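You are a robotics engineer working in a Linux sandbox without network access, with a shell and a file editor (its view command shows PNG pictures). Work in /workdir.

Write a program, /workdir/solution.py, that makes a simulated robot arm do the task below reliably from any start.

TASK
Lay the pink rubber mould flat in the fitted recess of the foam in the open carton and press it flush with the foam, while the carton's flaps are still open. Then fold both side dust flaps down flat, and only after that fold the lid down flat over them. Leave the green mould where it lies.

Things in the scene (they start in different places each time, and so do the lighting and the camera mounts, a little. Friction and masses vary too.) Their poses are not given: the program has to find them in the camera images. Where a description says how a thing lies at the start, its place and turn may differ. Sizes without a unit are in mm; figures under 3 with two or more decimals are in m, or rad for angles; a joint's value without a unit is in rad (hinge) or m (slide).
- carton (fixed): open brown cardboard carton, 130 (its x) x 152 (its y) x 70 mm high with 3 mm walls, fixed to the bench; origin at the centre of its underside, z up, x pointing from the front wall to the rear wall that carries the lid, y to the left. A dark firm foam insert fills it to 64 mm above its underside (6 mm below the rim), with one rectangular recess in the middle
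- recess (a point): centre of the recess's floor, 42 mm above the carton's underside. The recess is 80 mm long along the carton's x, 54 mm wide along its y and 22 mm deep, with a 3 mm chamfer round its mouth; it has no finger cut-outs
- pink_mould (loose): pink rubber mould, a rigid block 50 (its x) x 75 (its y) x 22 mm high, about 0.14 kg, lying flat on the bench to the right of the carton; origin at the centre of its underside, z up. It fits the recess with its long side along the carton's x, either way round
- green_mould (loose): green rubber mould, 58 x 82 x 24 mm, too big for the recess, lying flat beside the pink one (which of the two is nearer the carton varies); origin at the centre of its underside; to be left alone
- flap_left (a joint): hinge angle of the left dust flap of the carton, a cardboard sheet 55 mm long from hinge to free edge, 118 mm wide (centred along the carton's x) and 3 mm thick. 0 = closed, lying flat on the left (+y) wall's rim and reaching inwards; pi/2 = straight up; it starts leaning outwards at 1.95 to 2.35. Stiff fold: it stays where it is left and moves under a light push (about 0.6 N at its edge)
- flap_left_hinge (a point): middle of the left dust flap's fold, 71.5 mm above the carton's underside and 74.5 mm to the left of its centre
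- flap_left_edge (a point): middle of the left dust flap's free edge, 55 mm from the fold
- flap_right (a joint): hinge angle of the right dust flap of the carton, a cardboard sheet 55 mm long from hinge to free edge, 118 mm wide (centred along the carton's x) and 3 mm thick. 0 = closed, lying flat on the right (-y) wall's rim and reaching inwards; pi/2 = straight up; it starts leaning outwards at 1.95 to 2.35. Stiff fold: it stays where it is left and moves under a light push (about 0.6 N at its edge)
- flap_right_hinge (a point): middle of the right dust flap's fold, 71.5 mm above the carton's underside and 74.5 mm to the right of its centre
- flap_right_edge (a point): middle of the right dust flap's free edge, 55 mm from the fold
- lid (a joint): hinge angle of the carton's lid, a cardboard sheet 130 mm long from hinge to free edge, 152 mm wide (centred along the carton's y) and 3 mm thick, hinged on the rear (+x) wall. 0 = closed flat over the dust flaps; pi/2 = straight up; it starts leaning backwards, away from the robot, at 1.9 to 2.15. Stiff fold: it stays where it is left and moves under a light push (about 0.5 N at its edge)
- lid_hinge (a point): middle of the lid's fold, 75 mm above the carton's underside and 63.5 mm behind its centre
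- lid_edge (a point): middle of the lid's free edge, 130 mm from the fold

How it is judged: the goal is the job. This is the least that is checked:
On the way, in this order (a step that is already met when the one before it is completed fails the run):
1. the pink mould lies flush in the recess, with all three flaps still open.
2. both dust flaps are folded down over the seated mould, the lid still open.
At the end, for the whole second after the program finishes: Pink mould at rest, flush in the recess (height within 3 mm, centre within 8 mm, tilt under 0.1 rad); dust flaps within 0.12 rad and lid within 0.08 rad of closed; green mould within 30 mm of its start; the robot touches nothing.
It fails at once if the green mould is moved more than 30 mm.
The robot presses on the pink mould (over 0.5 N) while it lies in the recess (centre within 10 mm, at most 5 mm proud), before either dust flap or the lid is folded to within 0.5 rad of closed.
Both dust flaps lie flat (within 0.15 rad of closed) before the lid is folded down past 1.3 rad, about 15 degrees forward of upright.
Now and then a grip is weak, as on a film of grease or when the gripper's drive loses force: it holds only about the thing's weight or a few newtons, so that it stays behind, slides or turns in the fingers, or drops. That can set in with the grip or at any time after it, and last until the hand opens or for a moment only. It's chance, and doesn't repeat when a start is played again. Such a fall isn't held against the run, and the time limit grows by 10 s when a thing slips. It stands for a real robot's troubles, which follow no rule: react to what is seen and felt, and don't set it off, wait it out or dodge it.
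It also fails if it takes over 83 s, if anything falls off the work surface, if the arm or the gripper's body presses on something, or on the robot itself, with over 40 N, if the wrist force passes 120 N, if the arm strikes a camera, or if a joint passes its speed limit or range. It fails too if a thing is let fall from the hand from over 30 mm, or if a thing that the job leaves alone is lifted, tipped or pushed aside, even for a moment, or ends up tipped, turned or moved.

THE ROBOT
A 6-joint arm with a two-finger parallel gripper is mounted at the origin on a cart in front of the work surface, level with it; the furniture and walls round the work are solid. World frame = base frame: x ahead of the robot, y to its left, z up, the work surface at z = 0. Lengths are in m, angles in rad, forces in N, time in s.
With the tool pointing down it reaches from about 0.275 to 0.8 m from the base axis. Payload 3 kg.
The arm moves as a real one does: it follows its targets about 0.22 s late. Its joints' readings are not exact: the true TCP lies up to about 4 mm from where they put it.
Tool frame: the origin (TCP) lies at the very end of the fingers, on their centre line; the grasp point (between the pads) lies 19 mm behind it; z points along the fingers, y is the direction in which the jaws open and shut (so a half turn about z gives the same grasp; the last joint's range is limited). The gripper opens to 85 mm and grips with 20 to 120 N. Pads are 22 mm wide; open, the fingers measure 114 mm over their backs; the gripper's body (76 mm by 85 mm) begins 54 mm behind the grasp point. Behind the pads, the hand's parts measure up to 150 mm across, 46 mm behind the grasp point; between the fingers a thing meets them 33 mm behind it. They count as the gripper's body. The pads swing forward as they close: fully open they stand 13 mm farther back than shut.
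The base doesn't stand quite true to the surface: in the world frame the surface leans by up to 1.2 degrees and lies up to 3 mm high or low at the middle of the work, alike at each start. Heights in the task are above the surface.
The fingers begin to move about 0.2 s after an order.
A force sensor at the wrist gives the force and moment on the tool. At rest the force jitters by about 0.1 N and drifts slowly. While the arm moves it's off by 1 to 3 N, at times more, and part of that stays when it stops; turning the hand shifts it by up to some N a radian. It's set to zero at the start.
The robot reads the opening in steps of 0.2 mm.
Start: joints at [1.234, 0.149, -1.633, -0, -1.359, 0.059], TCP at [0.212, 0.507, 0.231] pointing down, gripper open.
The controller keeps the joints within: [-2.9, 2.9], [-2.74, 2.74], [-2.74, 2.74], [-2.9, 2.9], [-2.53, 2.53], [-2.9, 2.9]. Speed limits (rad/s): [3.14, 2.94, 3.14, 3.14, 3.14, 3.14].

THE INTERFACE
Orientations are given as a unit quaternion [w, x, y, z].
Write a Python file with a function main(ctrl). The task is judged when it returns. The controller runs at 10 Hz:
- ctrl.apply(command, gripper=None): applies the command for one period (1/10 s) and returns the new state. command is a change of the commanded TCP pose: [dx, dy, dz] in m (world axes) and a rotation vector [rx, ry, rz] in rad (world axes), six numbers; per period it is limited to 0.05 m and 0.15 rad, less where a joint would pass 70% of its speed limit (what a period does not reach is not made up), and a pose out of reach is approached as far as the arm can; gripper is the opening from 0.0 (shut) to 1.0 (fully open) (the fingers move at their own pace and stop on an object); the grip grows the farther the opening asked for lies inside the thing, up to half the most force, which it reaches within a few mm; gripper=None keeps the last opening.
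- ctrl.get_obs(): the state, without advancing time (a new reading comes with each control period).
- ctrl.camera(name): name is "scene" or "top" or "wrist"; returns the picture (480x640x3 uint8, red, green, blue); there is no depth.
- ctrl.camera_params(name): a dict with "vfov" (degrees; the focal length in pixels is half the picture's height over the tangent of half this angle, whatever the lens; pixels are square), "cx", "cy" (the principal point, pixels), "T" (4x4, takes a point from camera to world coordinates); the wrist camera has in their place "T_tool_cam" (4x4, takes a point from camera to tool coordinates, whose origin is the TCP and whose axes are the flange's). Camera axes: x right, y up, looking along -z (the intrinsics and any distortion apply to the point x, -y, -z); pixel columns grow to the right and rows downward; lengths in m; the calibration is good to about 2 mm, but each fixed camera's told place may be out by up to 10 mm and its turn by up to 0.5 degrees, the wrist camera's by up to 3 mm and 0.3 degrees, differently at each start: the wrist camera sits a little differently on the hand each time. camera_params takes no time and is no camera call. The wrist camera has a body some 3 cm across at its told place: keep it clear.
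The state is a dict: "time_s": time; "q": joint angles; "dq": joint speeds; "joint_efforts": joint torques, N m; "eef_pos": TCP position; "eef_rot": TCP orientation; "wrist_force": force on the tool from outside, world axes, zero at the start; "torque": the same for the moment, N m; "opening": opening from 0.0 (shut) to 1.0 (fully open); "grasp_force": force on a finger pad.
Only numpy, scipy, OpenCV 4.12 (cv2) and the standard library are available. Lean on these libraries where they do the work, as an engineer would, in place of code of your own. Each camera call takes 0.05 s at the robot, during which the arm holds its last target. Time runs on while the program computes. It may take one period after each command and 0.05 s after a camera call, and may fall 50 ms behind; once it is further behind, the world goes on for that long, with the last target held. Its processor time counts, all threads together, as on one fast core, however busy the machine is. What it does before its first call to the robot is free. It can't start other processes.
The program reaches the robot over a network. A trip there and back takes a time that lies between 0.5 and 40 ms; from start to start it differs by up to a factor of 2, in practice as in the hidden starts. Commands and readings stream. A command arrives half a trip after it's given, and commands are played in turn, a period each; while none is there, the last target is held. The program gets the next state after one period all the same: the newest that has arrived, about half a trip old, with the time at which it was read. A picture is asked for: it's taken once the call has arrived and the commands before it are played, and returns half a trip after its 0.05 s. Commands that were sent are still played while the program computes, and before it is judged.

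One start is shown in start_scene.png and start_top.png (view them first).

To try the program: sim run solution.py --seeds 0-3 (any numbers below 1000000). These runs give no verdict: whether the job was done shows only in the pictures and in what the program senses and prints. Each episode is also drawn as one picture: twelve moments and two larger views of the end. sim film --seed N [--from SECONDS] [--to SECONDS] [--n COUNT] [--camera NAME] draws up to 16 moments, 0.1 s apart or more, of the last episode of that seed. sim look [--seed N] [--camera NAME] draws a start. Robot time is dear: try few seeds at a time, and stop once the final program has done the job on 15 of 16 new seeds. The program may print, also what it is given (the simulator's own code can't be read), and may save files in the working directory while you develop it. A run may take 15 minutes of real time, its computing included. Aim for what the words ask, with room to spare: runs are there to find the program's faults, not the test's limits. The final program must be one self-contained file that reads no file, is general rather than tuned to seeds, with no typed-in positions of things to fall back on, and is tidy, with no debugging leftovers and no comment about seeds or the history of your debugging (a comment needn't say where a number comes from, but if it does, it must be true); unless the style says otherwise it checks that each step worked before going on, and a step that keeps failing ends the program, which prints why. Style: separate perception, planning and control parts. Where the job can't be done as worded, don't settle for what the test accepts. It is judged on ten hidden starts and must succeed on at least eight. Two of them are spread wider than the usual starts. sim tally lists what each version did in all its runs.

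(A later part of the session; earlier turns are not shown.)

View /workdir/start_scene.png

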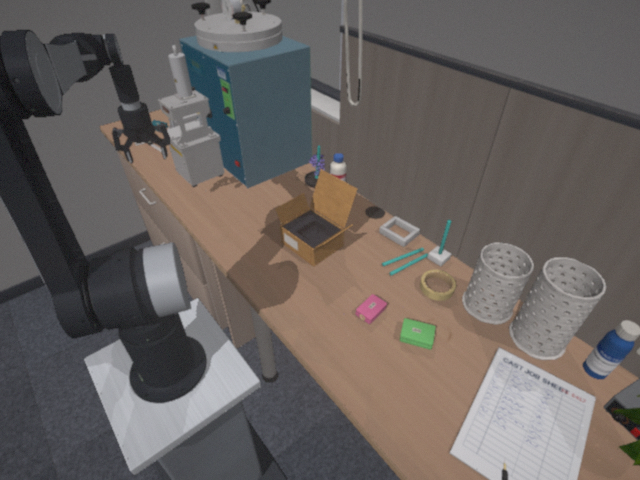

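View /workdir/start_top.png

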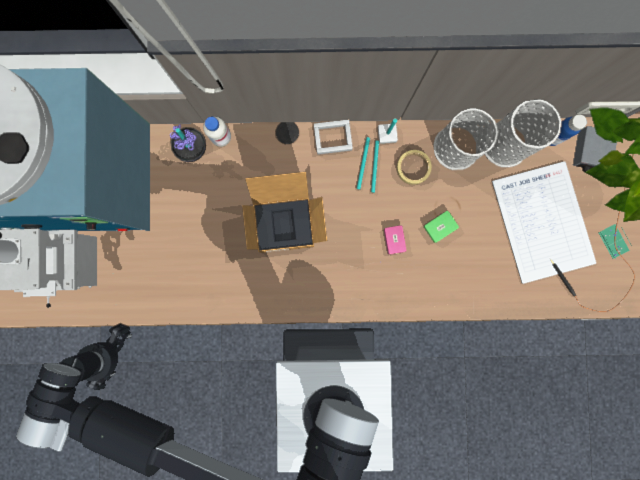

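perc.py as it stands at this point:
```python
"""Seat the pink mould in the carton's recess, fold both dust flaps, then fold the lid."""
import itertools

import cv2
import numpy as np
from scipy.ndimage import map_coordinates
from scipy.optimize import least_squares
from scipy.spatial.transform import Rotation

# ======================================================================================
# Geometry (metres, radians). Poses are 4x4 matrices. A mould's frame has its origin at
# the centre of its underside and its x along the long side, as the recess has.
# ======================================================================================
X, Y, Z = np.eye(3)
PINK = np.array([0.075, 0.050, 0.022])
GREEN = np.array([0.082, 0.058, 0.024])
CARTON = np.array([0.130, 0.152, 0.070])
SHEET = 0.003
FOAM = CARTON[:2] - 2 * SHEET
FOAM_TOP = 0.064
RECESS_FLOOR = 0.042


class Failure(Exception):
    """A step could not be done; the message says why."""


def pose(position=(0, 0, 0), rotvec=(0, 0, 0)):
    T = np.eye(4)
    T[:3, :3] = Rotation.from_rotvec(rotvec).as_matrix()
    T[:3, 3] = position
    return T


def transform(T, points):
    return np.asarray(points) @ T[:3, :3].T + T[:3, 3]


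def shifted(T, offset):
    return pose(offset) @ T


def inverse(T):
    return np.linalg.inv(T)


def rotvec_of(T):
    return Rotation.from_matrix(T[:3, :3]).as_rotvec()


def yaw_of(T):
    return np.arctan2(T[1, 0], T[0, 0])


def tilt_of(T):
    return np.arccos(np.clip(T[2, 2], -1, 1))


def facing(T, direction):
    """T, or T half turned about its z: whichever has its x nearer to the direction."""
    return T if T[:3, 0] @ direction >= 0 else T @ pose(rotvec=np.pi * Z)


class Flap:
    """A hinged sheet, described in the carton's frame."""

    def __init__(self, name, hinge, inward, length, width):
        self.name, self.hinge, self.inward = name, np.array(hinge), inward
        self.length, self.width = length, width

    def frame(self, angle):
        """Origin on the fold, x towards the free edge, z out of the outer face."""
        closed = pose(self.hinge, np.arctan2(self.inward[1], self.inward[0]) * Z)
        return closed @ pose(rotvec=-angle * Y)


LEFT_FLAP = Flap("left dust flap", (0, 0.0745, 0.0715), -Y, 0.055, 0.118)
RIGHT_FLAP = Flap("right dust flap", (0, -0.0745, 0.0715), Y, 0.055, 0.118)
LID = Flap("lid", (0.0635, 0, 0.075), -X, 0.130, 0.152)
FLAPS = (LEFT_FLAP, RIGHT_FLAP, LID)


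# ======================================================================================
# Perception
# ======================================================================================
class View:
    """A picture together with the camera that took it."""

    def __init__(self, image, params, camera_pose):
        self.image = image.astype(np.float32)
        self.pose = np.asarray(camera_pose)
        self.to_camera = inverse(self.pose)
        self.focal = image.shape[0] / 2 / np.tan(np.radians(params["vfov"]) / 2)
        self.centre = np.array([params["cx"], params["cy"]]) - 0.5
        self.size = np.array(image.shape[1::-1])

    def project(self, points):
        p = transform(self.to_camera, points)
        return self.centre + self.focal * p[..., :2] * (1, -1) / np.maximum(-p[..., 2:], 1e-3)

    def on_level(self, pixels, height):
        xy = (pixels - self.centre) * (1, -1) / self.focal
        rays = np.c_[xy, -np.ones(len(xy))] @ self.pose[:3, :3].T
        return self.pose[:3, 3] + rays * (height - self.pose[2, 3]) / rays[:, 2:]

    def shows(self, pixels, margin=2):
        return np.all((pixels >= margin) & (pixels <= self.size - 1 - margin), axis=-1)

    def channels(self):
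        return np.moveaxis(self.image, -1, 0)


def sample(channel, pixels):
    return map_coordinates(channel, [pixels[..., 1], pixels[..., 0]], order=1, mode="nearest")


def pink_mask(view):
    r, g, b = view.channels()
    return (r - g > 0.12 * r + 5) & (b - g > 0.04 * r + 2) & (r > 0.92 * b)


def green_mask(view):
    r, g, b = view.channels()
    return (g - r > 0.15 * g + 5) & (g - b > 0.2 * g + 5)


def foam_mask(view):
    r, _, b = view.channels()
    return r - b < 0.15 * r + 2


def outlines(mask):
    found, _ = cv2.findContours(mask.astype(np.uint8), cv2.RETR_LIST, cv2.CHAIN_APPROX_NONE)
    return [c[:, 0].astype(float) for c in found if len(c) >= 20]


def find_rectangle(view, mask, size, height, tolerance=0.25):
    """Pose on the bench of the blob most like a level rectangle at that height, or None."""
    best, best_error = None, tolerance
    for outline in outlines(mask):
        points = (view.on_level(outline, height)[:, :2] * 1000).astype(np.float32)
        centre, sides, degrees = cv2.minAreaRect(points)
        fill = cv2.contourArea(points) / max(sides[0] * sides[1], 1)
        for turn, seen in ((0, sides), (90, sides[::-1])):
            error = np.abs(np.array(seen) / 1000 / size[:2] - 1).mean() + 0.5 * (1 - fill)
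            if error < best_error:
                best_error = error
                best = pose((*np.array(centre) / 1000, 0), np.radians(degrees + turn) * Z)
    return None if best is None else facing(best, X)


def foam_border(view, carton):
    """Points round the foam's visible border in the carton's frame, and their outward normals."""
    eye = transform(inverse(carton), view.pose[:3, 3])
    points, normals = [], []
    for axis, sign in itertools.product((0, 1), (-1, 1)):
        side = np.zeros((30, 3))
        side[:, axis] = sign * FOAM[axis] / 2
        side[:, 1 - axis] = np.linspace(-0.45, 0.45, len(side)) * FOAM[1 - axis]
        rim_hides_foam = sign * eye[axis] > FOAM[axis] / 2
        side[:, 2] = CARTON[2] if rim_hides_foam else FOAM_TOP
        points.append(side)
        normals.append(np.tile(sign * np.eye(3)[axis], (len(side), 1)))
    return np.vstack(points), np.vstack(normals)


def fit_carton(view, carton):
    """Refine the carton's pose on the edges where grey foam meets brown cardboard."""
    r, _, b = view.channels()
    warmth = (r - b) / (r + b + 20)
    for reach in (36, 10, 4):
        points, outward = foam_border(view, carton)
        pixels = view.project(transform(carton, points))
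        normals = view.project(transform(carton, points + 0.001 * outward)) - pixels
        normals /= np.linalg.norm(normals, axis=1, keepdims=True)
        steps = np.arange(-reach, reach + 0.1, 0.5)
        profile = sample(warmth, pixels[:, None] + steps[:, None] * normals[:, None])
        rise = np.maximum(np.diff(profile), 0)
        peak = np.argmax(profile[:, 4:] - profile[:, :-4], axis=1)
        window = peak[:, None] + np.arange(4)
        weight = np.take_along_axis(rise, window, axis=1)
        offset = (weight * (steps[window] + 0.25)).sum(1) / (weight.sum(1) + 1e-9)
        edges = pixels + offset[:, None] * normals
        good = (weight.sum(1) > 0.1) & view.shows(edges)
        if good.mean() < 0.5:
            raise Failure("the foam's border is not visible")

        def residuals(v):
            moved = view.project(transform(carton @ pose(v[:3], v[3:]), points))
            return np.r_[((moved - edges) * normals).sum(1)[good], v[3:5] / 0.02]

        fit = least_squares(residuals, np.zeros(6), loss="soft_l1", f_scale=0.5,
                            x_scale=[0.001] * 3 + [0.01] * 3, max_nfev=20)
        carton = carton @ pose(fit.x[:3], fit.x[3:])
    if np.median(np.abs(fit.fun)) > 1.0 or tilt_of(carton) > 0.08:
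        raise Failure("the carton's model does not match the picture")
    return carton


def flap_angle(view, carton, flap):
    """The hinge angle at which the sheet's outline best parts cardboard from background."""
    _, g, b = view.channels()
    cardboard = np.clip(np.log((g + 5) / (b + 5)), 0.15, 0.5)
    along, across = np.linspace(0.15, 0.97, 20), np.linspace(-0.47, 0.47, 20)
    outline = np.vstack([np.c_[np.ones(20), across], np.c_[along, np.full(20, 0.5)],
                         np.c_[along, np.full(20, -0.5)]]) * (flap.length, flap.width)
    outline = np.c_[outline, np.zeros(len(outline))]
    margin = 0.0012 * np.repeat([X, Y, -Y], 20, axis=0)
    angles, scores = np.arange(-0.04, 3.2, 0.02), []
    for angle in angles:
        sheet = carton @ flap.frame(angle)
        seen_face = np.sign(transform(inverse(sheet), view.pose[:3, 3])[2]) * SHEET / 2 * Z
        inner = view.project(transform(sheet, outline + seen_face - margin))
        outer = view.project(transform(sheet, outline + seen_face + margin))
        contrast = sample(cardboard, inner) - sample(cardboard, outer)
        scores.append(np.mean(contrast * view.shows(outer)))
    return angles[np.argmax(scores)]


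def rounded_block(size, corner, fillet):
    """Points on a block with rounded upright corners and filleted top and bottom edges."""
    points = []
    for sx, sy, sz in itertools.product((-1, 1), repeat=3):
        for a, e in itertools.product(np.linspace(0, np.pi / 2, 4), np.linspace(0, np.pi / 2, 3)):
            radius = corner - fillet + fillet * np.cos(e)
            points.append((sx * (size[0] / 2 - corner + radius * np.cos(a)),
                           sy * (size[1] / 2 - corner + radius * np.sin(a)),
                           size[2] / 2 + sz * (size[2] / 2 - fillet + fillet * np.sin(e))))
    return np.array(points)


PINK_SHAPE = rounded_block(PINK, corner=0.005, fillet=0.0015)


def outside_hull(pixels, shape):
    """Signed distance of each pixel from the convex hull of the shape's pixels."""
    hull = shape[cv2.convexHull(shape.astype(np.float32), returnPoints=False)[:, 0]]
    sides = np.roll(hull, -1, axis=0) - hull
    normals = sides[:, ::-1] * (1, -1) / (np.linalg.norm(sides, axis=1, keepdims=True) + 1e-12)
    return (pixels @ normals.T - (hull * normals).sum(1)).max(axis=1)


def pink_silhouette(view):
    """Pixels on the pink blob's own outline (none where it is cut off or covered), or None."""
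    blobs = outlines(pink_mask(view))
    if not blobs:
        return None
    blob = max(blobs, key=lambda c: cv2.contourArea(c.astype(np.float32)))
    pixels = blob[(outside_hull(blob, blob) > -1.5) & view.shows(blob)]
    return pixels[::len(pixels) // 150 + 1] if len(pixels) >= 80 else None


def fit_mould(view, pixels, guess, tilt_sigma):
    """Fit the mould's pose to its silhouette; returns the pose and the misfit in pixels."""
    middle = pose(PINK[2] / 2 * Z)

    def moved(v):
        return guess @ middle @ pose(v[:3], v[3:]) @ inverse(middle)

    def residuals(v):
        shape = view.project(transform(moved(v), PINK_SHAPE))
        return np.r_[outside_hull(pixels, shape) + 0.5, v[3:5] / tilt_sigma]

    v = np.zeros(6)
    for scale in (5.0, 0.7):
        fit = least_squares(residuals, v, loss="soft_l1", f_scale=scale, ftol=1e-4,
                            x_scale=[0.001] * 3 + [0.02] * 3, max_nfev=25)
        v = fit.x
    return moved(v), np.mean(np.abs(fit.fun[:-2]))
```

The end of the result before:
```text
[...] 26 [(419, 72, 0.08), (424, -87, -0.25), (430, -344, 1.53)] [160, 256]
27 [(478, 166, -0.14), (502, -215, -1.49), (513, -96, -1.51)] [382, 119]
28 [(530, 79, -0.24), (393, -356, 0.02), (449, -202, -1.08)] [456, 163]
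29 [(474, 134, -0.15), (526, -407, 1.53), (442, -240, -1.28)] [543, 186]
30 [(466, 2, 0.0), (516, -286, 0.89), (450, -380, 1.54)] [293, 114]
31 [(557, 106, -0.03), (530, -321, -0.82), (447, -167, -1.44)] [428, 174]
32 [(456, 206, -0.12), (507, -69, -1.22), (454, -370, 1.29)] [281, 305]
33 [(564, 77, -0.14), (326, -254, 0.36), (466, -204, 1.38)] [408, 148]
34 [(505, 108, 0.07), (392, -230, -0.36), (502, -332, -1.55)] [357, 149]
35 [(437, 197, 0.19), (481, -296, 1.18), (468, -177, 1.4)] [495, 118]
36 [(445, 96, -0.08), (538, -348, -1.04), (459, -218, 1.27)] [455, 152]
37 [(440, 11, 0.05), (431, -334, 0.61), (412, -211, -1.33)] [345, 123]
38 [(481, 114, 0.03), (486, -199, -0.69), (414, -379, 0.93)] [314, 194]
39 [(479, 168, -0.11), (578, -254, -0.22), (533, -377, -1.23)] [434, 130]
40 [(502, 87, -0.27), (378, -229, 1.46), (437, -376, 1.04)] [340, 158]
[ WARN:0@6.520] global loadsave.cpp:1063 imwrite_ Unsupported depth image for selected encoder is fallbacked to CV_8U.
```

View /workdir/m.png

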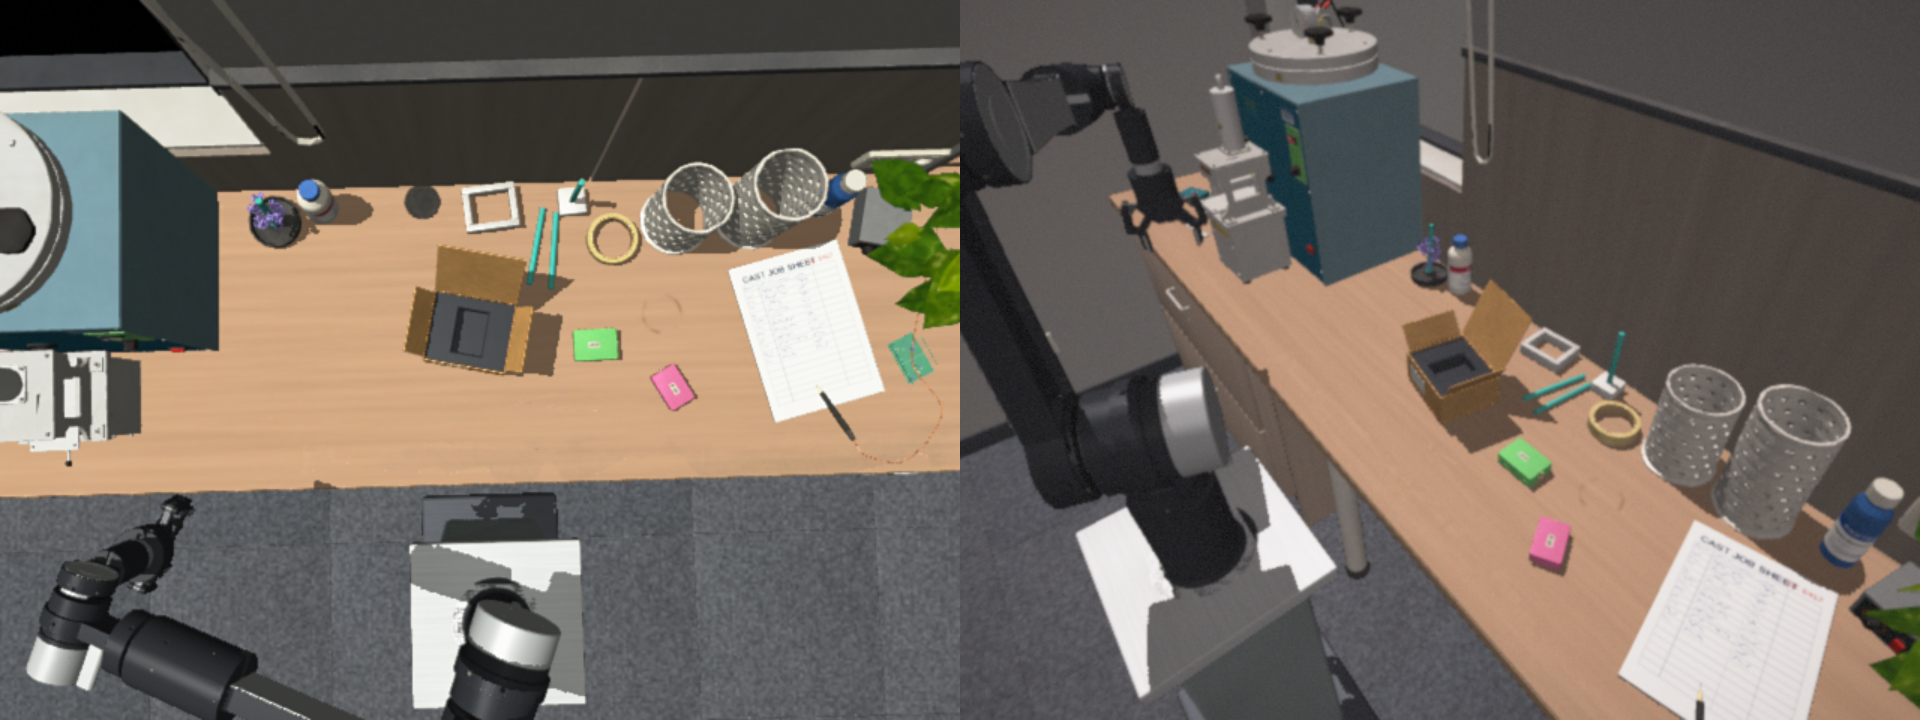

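```bash
cd /workdir; python3 - <<'E'
s=open('perc.py').read()
s=s.replace("corner=0.005, fillet=0.0015","corner=0.004, fillet=0.002")
s=s.replace("from scipy.ndimage import map_coordinates","from scipy.ndimage import map_coordinates, uniform_filter1d")
s=s.replace("import Rotation\n","import Rotation, Slerp\n")
s=s[:s.index("def fit_mould(")]
s+='''def fit_mould(sightings, guess, tilt_sigma):
    """Fit the mould's pose to (view, silhouette) pairs; returns it and the misfit in pixels."""
    middle = pose(PINK[2] / 2 * Z)
    centre, back = guess @ middle, inverse(middle)

    def moved(v):
        return centre @ pose(v[:3], v[3:]) @ back

    def residuals(v):
        shape = transform(moved(v), PINK_SHAPE)
        gaps = [outside_hull(pixels, view.project(shape)) + 0.5 for view, pixels in sightings]
        return np.concatenate([*gaps, v[3:5] / tilt_sigma])

    v = np.zeros(6)
    for scale in (5.0, 0.7):
        fit = least_squares(residuals, v, loss="soft_l1", f_scale=scale, ftol=1e-3,
                            x_scale=[0.001] * 3 + [0.02] * 3, max_nfev=20)
        v = fit.x
    return moved(v), np.mean(np.abs(fit.fun[:-2]))


def over_carton(point, carton):
    return np.all(np.abs(transform(inverse(carton), point)[:2]) < CARTON[:2] / 2)


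def spot_mould(view, carton):
    """Rough pose of the pink mould, taken to lie flat on the foam or the bench, or None."""
    best, best_area = None, 0.15 * PINK[0] * PINK[1] * 1e6
    for outline in outlines(pink_mask(view)):
        for level in (FOAM_TOP - PINK[2] / 2, 0):
            points = view.on_level(outline, carton[2, 3] + level + PINK[2])
            if over_carton(points.mean(0), carton):
                break
        flat = (points[:, :2] * 1000).astype(np.float32)
        if cv2.contourArea(flat) > best_area:
            best_area = cv2.contourArea(flat)
            centre, sides, degrees = cv2.minAreaRect(flat)
            yaw = np.radians(degrees + (90 if sides[1] > sides[0] else 0))
            best = pose((*np.array(centre) / 1000, carton[2, 3] + level), yaw * Z)
    return None if best is None else facing(best, carton[:3, 0])


def mould_in_hand(view, tool, expected):
    """The mould's pose in the tool's frame, or None if it is not between the fingers."""
    pixels = pink_silhouette(view)
    if pixels is None:
        return None
    mould, misfit = fit_mould([(view, pixels)], tool @ expected, np.array([0.01, 0.2]))
    held = inverse(tool) @ mould
    return held if misfit < 1.0 and np.linalg.norm(held[:3, 3] - expected[:3, 3]) < 0.02 else None


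# ======================================================================================
# Planning
# ======================================================================================
STROKE = 0.085
PAD_WIDTH = 0.022
TIP_THICKNESS = 0.0075
LEAN = 0.21             # the wrist leans towards the robot, which keeps its camera off the lid
GRIP_HEIGHT = 0.008     # TCP above the mould's underside; the part below the pads enters the recess
GRIP_MARGIN = 0.016     # opening beyond the mould's width on the way down
TRAVEL_HEIGHT = 0.158   # TCP height at which a held mould clears the dust flaps
OVER_LID_HEIGHT = 0.228


def hand_pose(frame, point, lean=LEAN):
    """Tool pointing down at a point of the frame, its jaws opening along the frame's y."""
    return frame @ pose(point, -lean * Y) @ pose(rotvec=np.pi * X)


def level_frame(T):
    return pose(T[:3, 3], yaw_of(T) * Z)


def carton_view_pose(carton):
    return hand_pose(level_frame(carton), (-0.035, 0, 0.21))


def mould_view_pose(mould, carton):
    """Looks down on the mould, from above the flaps when it lies near them."""
    local = transform(inverse(carton), mould[:3, 3])
    if over_carton(mould[:3, 3], carton):
        return hand_pose(level_frame(carton), (-0.03, 0, 0.15))
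    if np.abs(local[1]) < 0.23:
        return hand_pose(level_frame(carton), (local[0] - 0.03, local[1], OVER_LID_HEIGHT))
    return hand_pose(level_frame(facing(mould, carton[:3, 0])), (-0.025, 0, 0.10))


def raised(tool, carton, height):
    """The pose straight above that is at least this high over the carton's underside."""
    return shifted(tool, max(0, carton[2, 3] + height - tool[2, 3]) * Z)


def route(start, goal, carton):
    """Waypoints that cross above the dust flaps and in front of the open lid."""
    ends = [raised(T, carton, TRAVEL_HEIGHT) for T in (start, goal)]
    a, b = (transform(inverse(carton), T[:3, 3]) for T in ends)
    near, far = (a, b) if abs(a[1]) < abs(b[1]) else (b, a)
    via = []
    if abs(far[1]) > 0.12 > abs(near[1]):
        gate = (ends[0] if near is a else ends[1]).copy()
        side = np.clip(far[1], -0.19, 0.19)
        ahead = min(np.interp(abs(side), np.abs([near[1], far[1]]), [near[0], far[0]]), 0)
        gate[:3, 3] = transform(carton, (ahead, side, (a[2] + b[2]) / 2))
        via = [gate]
    return [ends[0], *via, ends[1], goal]


def hand_points(opening):
    """Points on the fingers, linkage, body and camera, in the tool's frame."""
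    back = 0.013 * (opening / STROKE) ** 2.7
    half = opening / 2
    slices = [(0.011, (half, half + TIP_THICKNESS), back),
              (0.011, (half, half + 0.009), back + 0.018),
              (0.014, (half, half + 0.015), back + 0.036),
              (0.020, (0, 0.03, min(half + 0.035, 0.075)), 0.052),
              (0.020, (0, 0.04, 0.075), 0.065), (0.020, (0.07,), 0.085)]
    slices += [(0.038, (0, 0.043), depth) for depth in (0.073, 0.10, 0.13, 0.16, 0.19)]
    points = [(sx * x, sy * y, -depth) for x, ys, depth in slices for y in ys
              for sx in (-1, 0, 1) for sy in (-1, 1)]
    points += list(itertools.product((0.062, 0.102), (-0.012, 0.027), (-0.163, -0.123)))
    return np.array(points)


def obstacles(carton, angles, green):
    """Boxes (pose of the centre, size) for the bench, the carton's parts and the green mould."""
    boxes = [(carton @ pose(-0.05 * Z), (3, 3, 0.1)),
             (carton @ pose(FOAM_TOP / 2 * Z), (*CARTON[:2], FOAM_TOP))]
    for axis, sign in itertools.product((0, 1), (-1, 1)):
        centre, size = CARTON[2] / 2 * Z, CARTON.copy()
        centre[axis], size[axis] = sign * (CARTON[axis] - SHEET) / 2, SHEET
        boxes.append((carton @ pose(centre), size))
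    for flap in FLAPS:
        boxes.append((carton @ flap.frame(angles[flap]) @ pose(flap.length / 2 * X),
                      (flap.length, flap.width, 0.008)))
    if green is not None:
        boxes.append((green @ pose(GREEN[2] / 2 * Z), GREEN + 0.008))
    return boxes


def clearance(tool, opening, boxes):
    """Least distance from the hand to the boxes while it comes straight down to the pose."""
    points = transform(tool, hand_points(opening))
    points = (points + np.arange(0, 0.13, 0.008)[:, None, None] * Z).reshape(-1, 3)
    least = np.inf
    for centre, size in boxes:
        beyond = np.abs(transform(inverse(centre), points)) - np.asarray(size) / 2
        distance = np.linalg.norm(np.maximum(beyond, 0), axis=1) + np.minimum(beyond.max(1), 0)
        least = min(least, distance.min())
    return least


def plan_grasp(mould, carton, boxes):
    """(tool pose, opening) for a grip across the mould's width with room for the hand, or None."""
    options = itertools.product((0, 0.012, -0.012, 0.022, -0.022), (GRIP_HEIGHT, 0.012),
                                (GRIP_MARGIN, 0.009), (0, np.pi))
    for along, height, margin, turn in options:
        frame = facing(mould, carton[:3, 0]) @ pose(rotvec=turn * Z)
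        tool = hand_pose(frame, (along, 0, height))
        outward = tool[:2, 3] / np.linalg.norm(tool[:2, 3])
        wrist_in_range = frame[:2, 0] @ outward > np.cos(2.5)
        if wrist_in_range and clearance(tool, PINK[1] + margin, boxes) > 0.003:
            return tool, PINK[1] + margin
    return None


def placing_pose(carton, held, depth):
    """Tool pose that holds the mould over the recess with its underside this far into the foam."""
    return carton @ pose((FOAM_TOP - depth) * Z) @ inverse(held)


def fingertip_pose(carton, point, side=0):
    """Tool pose with the shut fingers' lowest edge at a point; side picks its left or right end."""
    return hand_pose(carton, point) @ pose((PAD_WIDTH / 2, side * TIP_THICKNESS, 0))


def fingertip_height(tool, carton):
    return transform(inverse(carton) @ tool, -PAD_WIDTH / 2 * X)[2]


def fold_path(flap, carton, start_angle):
    """Fingertip poses that come down outside the flap and carry it round its fold, nearly shut."""
    overlap = 0.022 if flap is LID else 0.014
    radius = flap.length - overlap
    end_angle = 0.004 / radius
    points = []
    for angle in np.linspace(start_angle, end_angle, 24):
        if angle > np.pi / 2:
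            points.append(transform(flap.frame(angle), (flap.length, 0, SHEET / 2)) - overlap * Z)
        else:
            points.append(transform(flap.frame(angle), (radius, 0, SHEET / 2)))
    points.insert(0, points[0] - 0.012 * flap.inward)
    forward = 0 if flap is LID else -0.015 * X
    return [fingertip_pose(carton, p + forward, flap.inward[1]) for p in points]


def seating_error(mould, carton):
    """(distance from the recess's centre, height above its floor, tilt) of the mould."""
    local = inverse(carton) @ mould
    return np.hypot(*local[:2, 3]), local[2, 3] - RECESS_FLOOR, tilt_of(local)


def is_flush(mould, carton):
    offset, height, tilt = seating_error(mould, carton)
    return offset < 0.006 and abs(height) < 0.0028 and tilt < 0.07


def is_in_recess_mouth(mould, carton):
    offset, height, _ = seating_error(mould, carton)
    return offset < 0.007 and height < 0.016


# ======================================================================================
# Control
# ======================================================================================
PERIOD = 0.1
COLLISION_FORCE = 25.0


class Robot:
    """Cartesian moves, guarded moves, the gripper and the cameras."""

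    def __init__(self, ctrl):
        self.ctrl = ctrl
        self.state = ctrl.get_obs()
        self.target = self.tool
        self.opening = STROKE

    @property
    def tool(self):
        turn = Rotation.from_quat(self.state["eef_rot"], scalar_first=True)
        return pose(self.state["eef_pos"], turn.as_rotvec())

    @property
    def force(self):
        return np.array(self.state["wrist_force"])

    @property
    def gap(self):
        return self.state["opening"] * STROKE

    def look(self, name="wrist"):
        image = self.ctrl.camera(name)
        self.state = self.ctrl.get_obs()
        params = self.ctrl.camera_params(name)
        return View(image, params, self.tool @ params["T_tool_cam"] if name == "wrist" else params["T"])

    def step(self, target):
        change = np.r_[target[:3, 3] - self.target[:3, 3], rotvec_of(target @ inverse(self.target))]
        self.state = self.ctrl.apply(change, self.opening / STROKE)
        self.target = target

    def wait(self, periods):
        for _ in range(periods):
            self.step(self.target)

    def settle(self, tolerance=0.0003):
        for _ in range(12):
            before = self.tool[:3, 3]
            self.step(self.target)
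            if np.linalg.norm(self.tool[:3, 3] - before) < tolerance:
                break
        if np.linalg.norm(self.tool[:3, 3] - self.target[:3, 3]) > 0.006:
            self.target = self.tool
            raise Failure("the arm did not reach its target")

    def move(self, waypoints, speed=0.35, turn_speed=1.3, ramp=4, until=None):
        """Follow the waypoints smoothly. Returns False if until() stopped the move early."""
        poses, times = [self.target], [0.0]
        for T in waypoints:
            duration = max(np.linalg.norm(T[:3, 3] - poses[-1][:3, 3]) / speed,
                           np.linalg.norm(rotvec_of(T @ inverse(poses[-1]))) / turn_speed)
            poses.append(T)
            times.append(times[-1] + max(duration, 1e-4))
        poses = np.array(poses)
        clock = np.linspace(0, times[-1], int(np.ceil(times[-1] / PERIOD)) + 1)
        clock = np.pad(clock, ramp - 1, mode="edge")
        clock = np.clip(np.convolve(clock, np.ones(ramp) / ramp, "valid")[1:], 0, times[-1])
        positions = np.column_stack([np.interp(clock, times, c) for c in poses[:, :3, 3].T])
        turns = Slerp(times, Rotation.from_matrix(poses[:, :3, :3]))(clock).as_rotvec()
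        allowed = COLLISION_FORCE + np.linalg.norm(self.force)
        for position, turn in zip(positions, turns):
            reached = self.tool
            self.step(pose(position, turn))
            if np.linalg.norm(self.force) > allowed:
                self.step(reached)
                self.wait(3)
                raise Failure("the hand ran into something")
            if until is not None and until():
                return False
        return True

    def touch_down(self, distance, speed, threshold):
        """Descend until the upward force rises by the threshold; returns the pose there, or None."""
        start, unloaded = self.target, self.force[2]
        depths = np.arange(1, distance / (speed * PERIOD) + 1) * speed * PERIOD
        for depth in np.r_[np.minimum(depths, distance), [distance] * 3]:
            self.step(shifted(start, -depth * Z))
            if self.force[2] - unloaded > threshold:
                contact = self.tool
                self.step(shifted(self.target, (0.35 * speed + 0.0005) * Z))
                return contact
        return None

    def grip(self, width):
        """Close on a thing, rising meanwhile because the pads swing forward as they close."""
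        self.opening = width + 0.004
        self.wait(2)
        for _ in range(5):
            self.opening -= 0.002
            self.step(shifted(self.target, 0.0005 * Z))
        self.wait(2)

    def holds(self, width):
        return abs(self.gap - width) < 0.0045


# ======================================================================================
# The job
# ======================================================================================
class Job:
    def __init__(self, ctrl):
        self.robot = Robot(ctrl)
        self.carton = self.green = self.mould = None
        self.angles = {}
        self.touch_offset = 0.0     # how much higher things are to the touch than to the camera

    def run(self):
        self.survey()
        self.attempt("seating the mould", self.seat_mould, tries=5)
        self.attempt("folding the dust flaps", self.fold_dust_flaps, tries=3)
        self.attempt("folding the lid", self.fold_lid, tries=3)

    def attempt(self, name, step, tries):
        for _ in range(tries):
            try:
                return step()
            except Failure as failure:
                reason = failure
                print(f"{name}: {reason}")
        raise Failure(f"{name} failed {tries} times, last because {reason}")

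    def travel(self, goal):
        self.robot.move(route(self.robot.target, goal, self.carton))
        self.robot.settle()

    def survey(self):
        top = self.robot.look("top")
        self.carton = find_rectangle(top, foam_mask(top), FOAM, FOAM_TOP)
        if self.carton is None:
            raise Failure("the carton was not found")
        self.green = find_rectangle(top, green_mask(top), GREEN, GREEN[2])
        self.mould = spot_mould(top, self.carton)
        self.robot.move([carton_view_pose(self.carton)], speed=0.4)
        self.robot.settle()
        view = self.robot.look()
        self.carton = fit_carton(view, self.carton)
        self.measure_flaps(view)

    def measure_flaps(self, view, flaps=FLAPS):
        self.angles.update({flap: flap_angle(view, self.carton, flap) for flap in flaps})

    def search_mould(self):
        """Rough pose of the mould from any camera, moving the arm out of their way if need be."""
        for side in (None, 0.0, 0.2):
            if side is not None:
                self.travel(shifted(carton_view_pose(self.carton), side * Y))
            for camera in ("wrist", "top", "scene"):
                mould = spot_mould(self.robot.look(camera), self.carton)
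                if mould is not None:
                    return mould
        raise Failure("the pink mould is nowhere to be seen")

    def measure_mould(self):
        """Find the mould's pose with the wrist camera, from above where it is thought to be."""
        self.robot.opening = STROKE
        rough, self.mould = self.mould, None
        if rough is None:
            rough = self.search_mould()
        self.travel(mould_view_pose(rough, self.carton))
        view = self.robot.look()
        rough, pixels = spot_mould(view, self.carton), pink_silhouette(view)
        if rough is None or pixels is None:
            raise Failure("the mould is not where it was expected")
        level = self.carton.copy()
        level[:3, 3] = rough[:3, 3]
        rough = level @ pose(rotvec=(yaw_of(rough) - yaw_of(level)) * Z)
        mould, misfit = fit_mould([(view, pixels)], rough, 0.01)
        if misfit > 0.6:
            raise Failure("the mould does not lie flat")
        return mould

    def seat_mould(self):
        mould = self.measure_mould()
        if not is_in_recess_mouth(mould, self.carton):
            self.insert(self.pick(mould))
            self.mould = self.carton
            mould = self.measure_mould()
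            if not is_in_recess_mouth(mould, self.carton):
                self.mould = mould
                raise Failure("the mould did not go into the recess")
        self.press(mould)

    def pick(self, mould):
        """Grip the mould and lift it a little; returns its pose in the tool's frame."""
        robot = self.robot
        self.mould = mould
        grasp = plan_grasp(mould, self.carton, obstacles(self.carton, self.angles, self.green))
        if grasp is None:
            raise Failure("there is no room to grip the mould")
        tool, robot.opening = grasp
        above = shifted(tool, max(0.035, robot.target[2, 3] - tool[2, 3] - 0.04) * Z)
        robot.move([above, shifted(tool, 0.025 * Z)], speed=0.2)
        robot.move([tool], speed=0.07, ramp=3)
        robot.settle(0.0006)
        robot.grip(PINK[1])
        robot.move([shifted(tool, 0.018 * Z)], speed=0.08, ramp=2)
        robot.wait(2)
        view = robot.look()
        expected = inverse(tool) @ mould
        held = mould_in_hand(view, robot.tool, facing(expected, X))
        if held is None or not robot.holds(PINK[1]):
            robot.move([shifted(tool, 0.004 * Z)], speed=0.05, ramp=2)
            robot.opening = grasp[1]
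            robot.wait(5)
            raise Failure("the grip did not hold")
        return held

    def insert(self, held):
        """Carry the mould over, lower it into the recess as far as the fingers allow, let go."""
        robot = self.robot
        self.mould = None
        path = route(robot.target, placing_pose(self.carton, held, -0.02), self.carton)
        robot.move(path, speed=0.3)
        robot.settle(0.001)
        held = mould_in_hand(robot.look(), robot.tool, held) if robot.holds(PINK[1]) else None
        if held is None:
            raise Failure("the mould slipped from the hand")
        start = placing_pose(self.carton, held, -0.003)
        robot.move([start], speed=0.06, ramp=2)
        robot.settle()
        robot.touch_down(0.014, speed=0.008, threshold=3.0)
        robot.opening = PINK[1] + 0.012
        robot.wait(5)
        robot.move([shifted(robot.target, 0.03 * Z)], speed=0.15, ramp=2)

    def press(self, mould):
        """Press the mould home with the shut fingers, then check that it lies flush."""
        robot = self.robot
        self.mould = mould
        top = transform(inverse(self.carton) @ mould, PINK[2] * Z)
        robot.opening = 0.0
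        robot.move([fingertip_pose(self.carton, top + 0.007 * Z)], speed=0.12)
        robot.settle()
        contact = robot.touch_down(top[2] - FOAM_TOP + 0.016, speed=0.006, threshold=5.0)
        robot.move([shifted(robot.target, 0.02 * Z)], speed=0.15, ramp=2)
        mould = self.measure_mould()
        if contact is None or not is_flush(mould, self.carton):
            self.mould = mould
            raise Failure("the mould is not flush after pressing")
        self.touch_offset = fingertip_height(contact, self.carton) - FOAM_TOP

    def fold(self, flap, widest):
        """Fold one flap, press it down and check by touch that it lies flat."""
        robot = self.robot
        carton = self.carton @ pose(self.touch_offset * Z)
        path = fold_path(flap, carton, max(widest, self.angles[flap] + 0.05))
        height = OVER_LID_HEIGHT if flap is LID else 0.145
        robot.opening = 0.0
        robot.move([raised(robot.target, carton, height), raised(path[0], carton, height)], speed=0.3)
        robot.move(path[:1], speed=0.12, ramp=3)
        robot.move(path[1:], speed=0.13 if flap is LID else 0.09)
        robot.settle()
        contact = robot.touch_down(0.008, speed=0.006, threshold=4.0)
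        robot.move([shifted(robot.target, 0.02 * Z)], speed=0.15, ramp=2)
        if contact is None:
            raise Failure(f"the {flap.name} was not felt under the fingers")
        proud = fingertip_height(contact, carton) - flap.hinge[2] - SHEET / 2
        if proud > 0.003:
            raise Failure(f"the {flap.name} stands {1000 * proud:.0f} mm proud")

    def check_shut(self, flaps):
        self.robot.opening = STROKE
        self.travel(carton_view_pose(self.carton))
        self.measure_flaps(self.robot.look(), flaps)
        for flap in flaps:
            if self.angles[flap] > 0.15:
                raise Failure(f"the {flap.name} is seen at {self.angles[flap]:.2f} rad")

    def fold_dust_flaps(self):
        for flap in (LEFT_FLAP, RIGHT_FLAP):
            self.fold(flap, widest=2.35)
        self.check_shut((LEFT_FLAP, RIGHT_FLAP))

    def fold_lid(self):
        self.fold(LID, widest=2.15)
        self.check_shut((LID,))


def main(ctrl):
    try:
        Job(ctrl).run()
    except Failure as failure:
        print(f"Stopped: {failure}")
    else:
        print("Done: the mould is seated and the carton is shut.")
'''
s=s.replace(", uniform_filter1d","")
open('solution.py','w').write(s)
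E
cat > harness.txt <<'E'

# ---- dev harness
import pickle as _pk
_main=main
class _Rec:
    def __init__(s,c): s.c=c; s.log=[]; s.sh=[]
    def apply(s,cmd,g=None):
        g=_hook(s,g)
        o=s.c.apply(cmd,g); s.log.append((np.array(cmd),g,o)); return o
    def get_obs(s): return s.c.get_obs()
    def camera_params(s,n): return s.c.camera_params(n)
    def camera(s,n):
        im=s.c.camera(n); s.sh.append((n,im,s.c.get_obs())); return im
def _hook(s,g): return g
_J=[None]
def _f(v):
    if isinstance(v,np.ndarray) and v.shape==(4,4): return f"[{np.round(v[:3,3]*1000,1)} {np.round(rotvec_of(v),3)}]"
    if isinstance(v,tuple): return ' '.join(_f(x) for x in v)
    if isinstance(v,float): return f"{v:.4f}"
    return str(v)
def _t(): return f"{_J[0].robot.state['time_s']:5.1f}"
def _wrap(name,fmt=_f):
    f=globals()[name]
    def w(*a,**k):
        r=f(*a,**k); print(_t(),name,fmt(r)); return r
    globals()[name]=w
for _n in ('fit_carton','flap_angle','mould_in_hand','plan_grasp','fingertip_height'): _wrap(_n)
_wrap('fit_mould',lambda r:_f(inverse(_J[0].carton)@r[0])+f" misfit {r[1]:.2f}")
_ji=Job.__init__
def _init(s,c): _J[0]=s; _ji(s,c)
Job.__init__=_init
def main(ctrl):
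    np.set_printoptions(suppress=True)
    r=_Rec(ctrl)
    try: _main(r)
    finally:
        par={n:ctrl.camera_params(n) for n in("scene","top","wrist")}
        tag=int(abs(par['top']['T'][0][3])*1e7)%100000
        q=np.array([l[2]['q'] for l in r.log]); F=np.array([np.linalg.norm(l[2]['wrist_force']) for l in r.log])
        print('tag',tag,'t',_t(),'qmin',q.min(0).round(2),'qmax',q.max(0).round(2),'Fmax',F.max().round(1),'at',r.log[F.argmax()][2]['time_s'])
        _pk.dump(dict(par=par,log=r.log,sh=r.sh,carton=_J[0].carton),open(f'/workdir/d/run_{tag}.pkl','wb'))
E
cat > dev.sh <<'E'
#!/bin/bash
cat solution.py harness.txt $2 > dev.py; sim run dev.py --seeds $1
E
chmod +x dev.sh; ./dev.sh 0
```

```text
seed 0: ran (50.03 s, 0.19 s of it while the program computed)
  peaks (forces smoothed over 0.04 s; joint_speed as a share of its limit): {'wrist_N': 44.28, 'joint_speed': 0.26}
  printed:
      2.5 fit_carton [[522.  106.1   1.2] [ 0.004  0.017 -0.235]]
      2.5 flap_angle 2.0000
      2.5 flap_angle 2.2800
      2.5 flap_angle 1.9600
      5.6 fit_mould [[ -28.4 -544.8    2.3] [-0.002 -0.04  -0.333]] misfit 0.27
      5.6 plan_grasp [[ 367.2 -417.    11. ] [ 2.935 -0.858  0.342]] 0.0660
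      8.8 fit_mould [[ -28.3 -539.9    3.5] [-0.002 -0.025 -0.368]] misfit 0.31
      8.8 mould_in_hand [[-4.5 -3.  21.7] [3.112 0.05  0.348]]
    seating the mould: the grip did not hold
     11.4 fit_mould [[ -25.2 -531.5    2.3] [-0.002 -0.041 -0.451]] misfit 0.33
     11.4 plan_grasp [[ 373.5 -404.7   11. ] [ 2.868 -1.025  0.337]] 0.0660
     14.6 fit_mould [[ -27.3 -530.1   16. ] [ 0.004 -0.008 -0.447]] misfit 0.28
     14.6 mould_in_hand [[-1.6  0.2  8.6] [ 3.117 -0.004  0.377]]
     18.1 fit_mould [[ 0.5  0.4 85.7] [ 0.003 -0.012 -0.002]] misfit 0.34
     18.1 mould_in_hand [[-1.3  0.2  8.2] [-3.121  0.    -0.361]]
     23.2 fit_mould [[-0.4  1.  42.9] [ 0.002 -0.062 -0.028]] misfit 0.41
     28.6 fit_mould [[-0.5  0.4 42.8] [ 0.002 -0.065 -0.026]] misfit 0.43
     28.6 fingertip_height 0.0626
     33.7 fingertip_height 0.0725
     39.3 fingertip_height 0.0727
     40.8 flap_angle -0.0400
     40.8 flap_angle -0.0400
     47.2 fingertip_height 0.0761
     48.7 flap_angle -0.0200
    Done: the mould is seated and the carton is shut.
    tag 47468 t  48.7 qmin [-0.83 -0.26 -2.14 -0.16 -1.36 -0.32] qmax [ 1.23  0.39 -1.44  0.1  -0.64  0.85] Fmax 46.4 at 9.2667
seed 0 drawn, picture: /workdir/pics/film_4_0.png
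1 run
```

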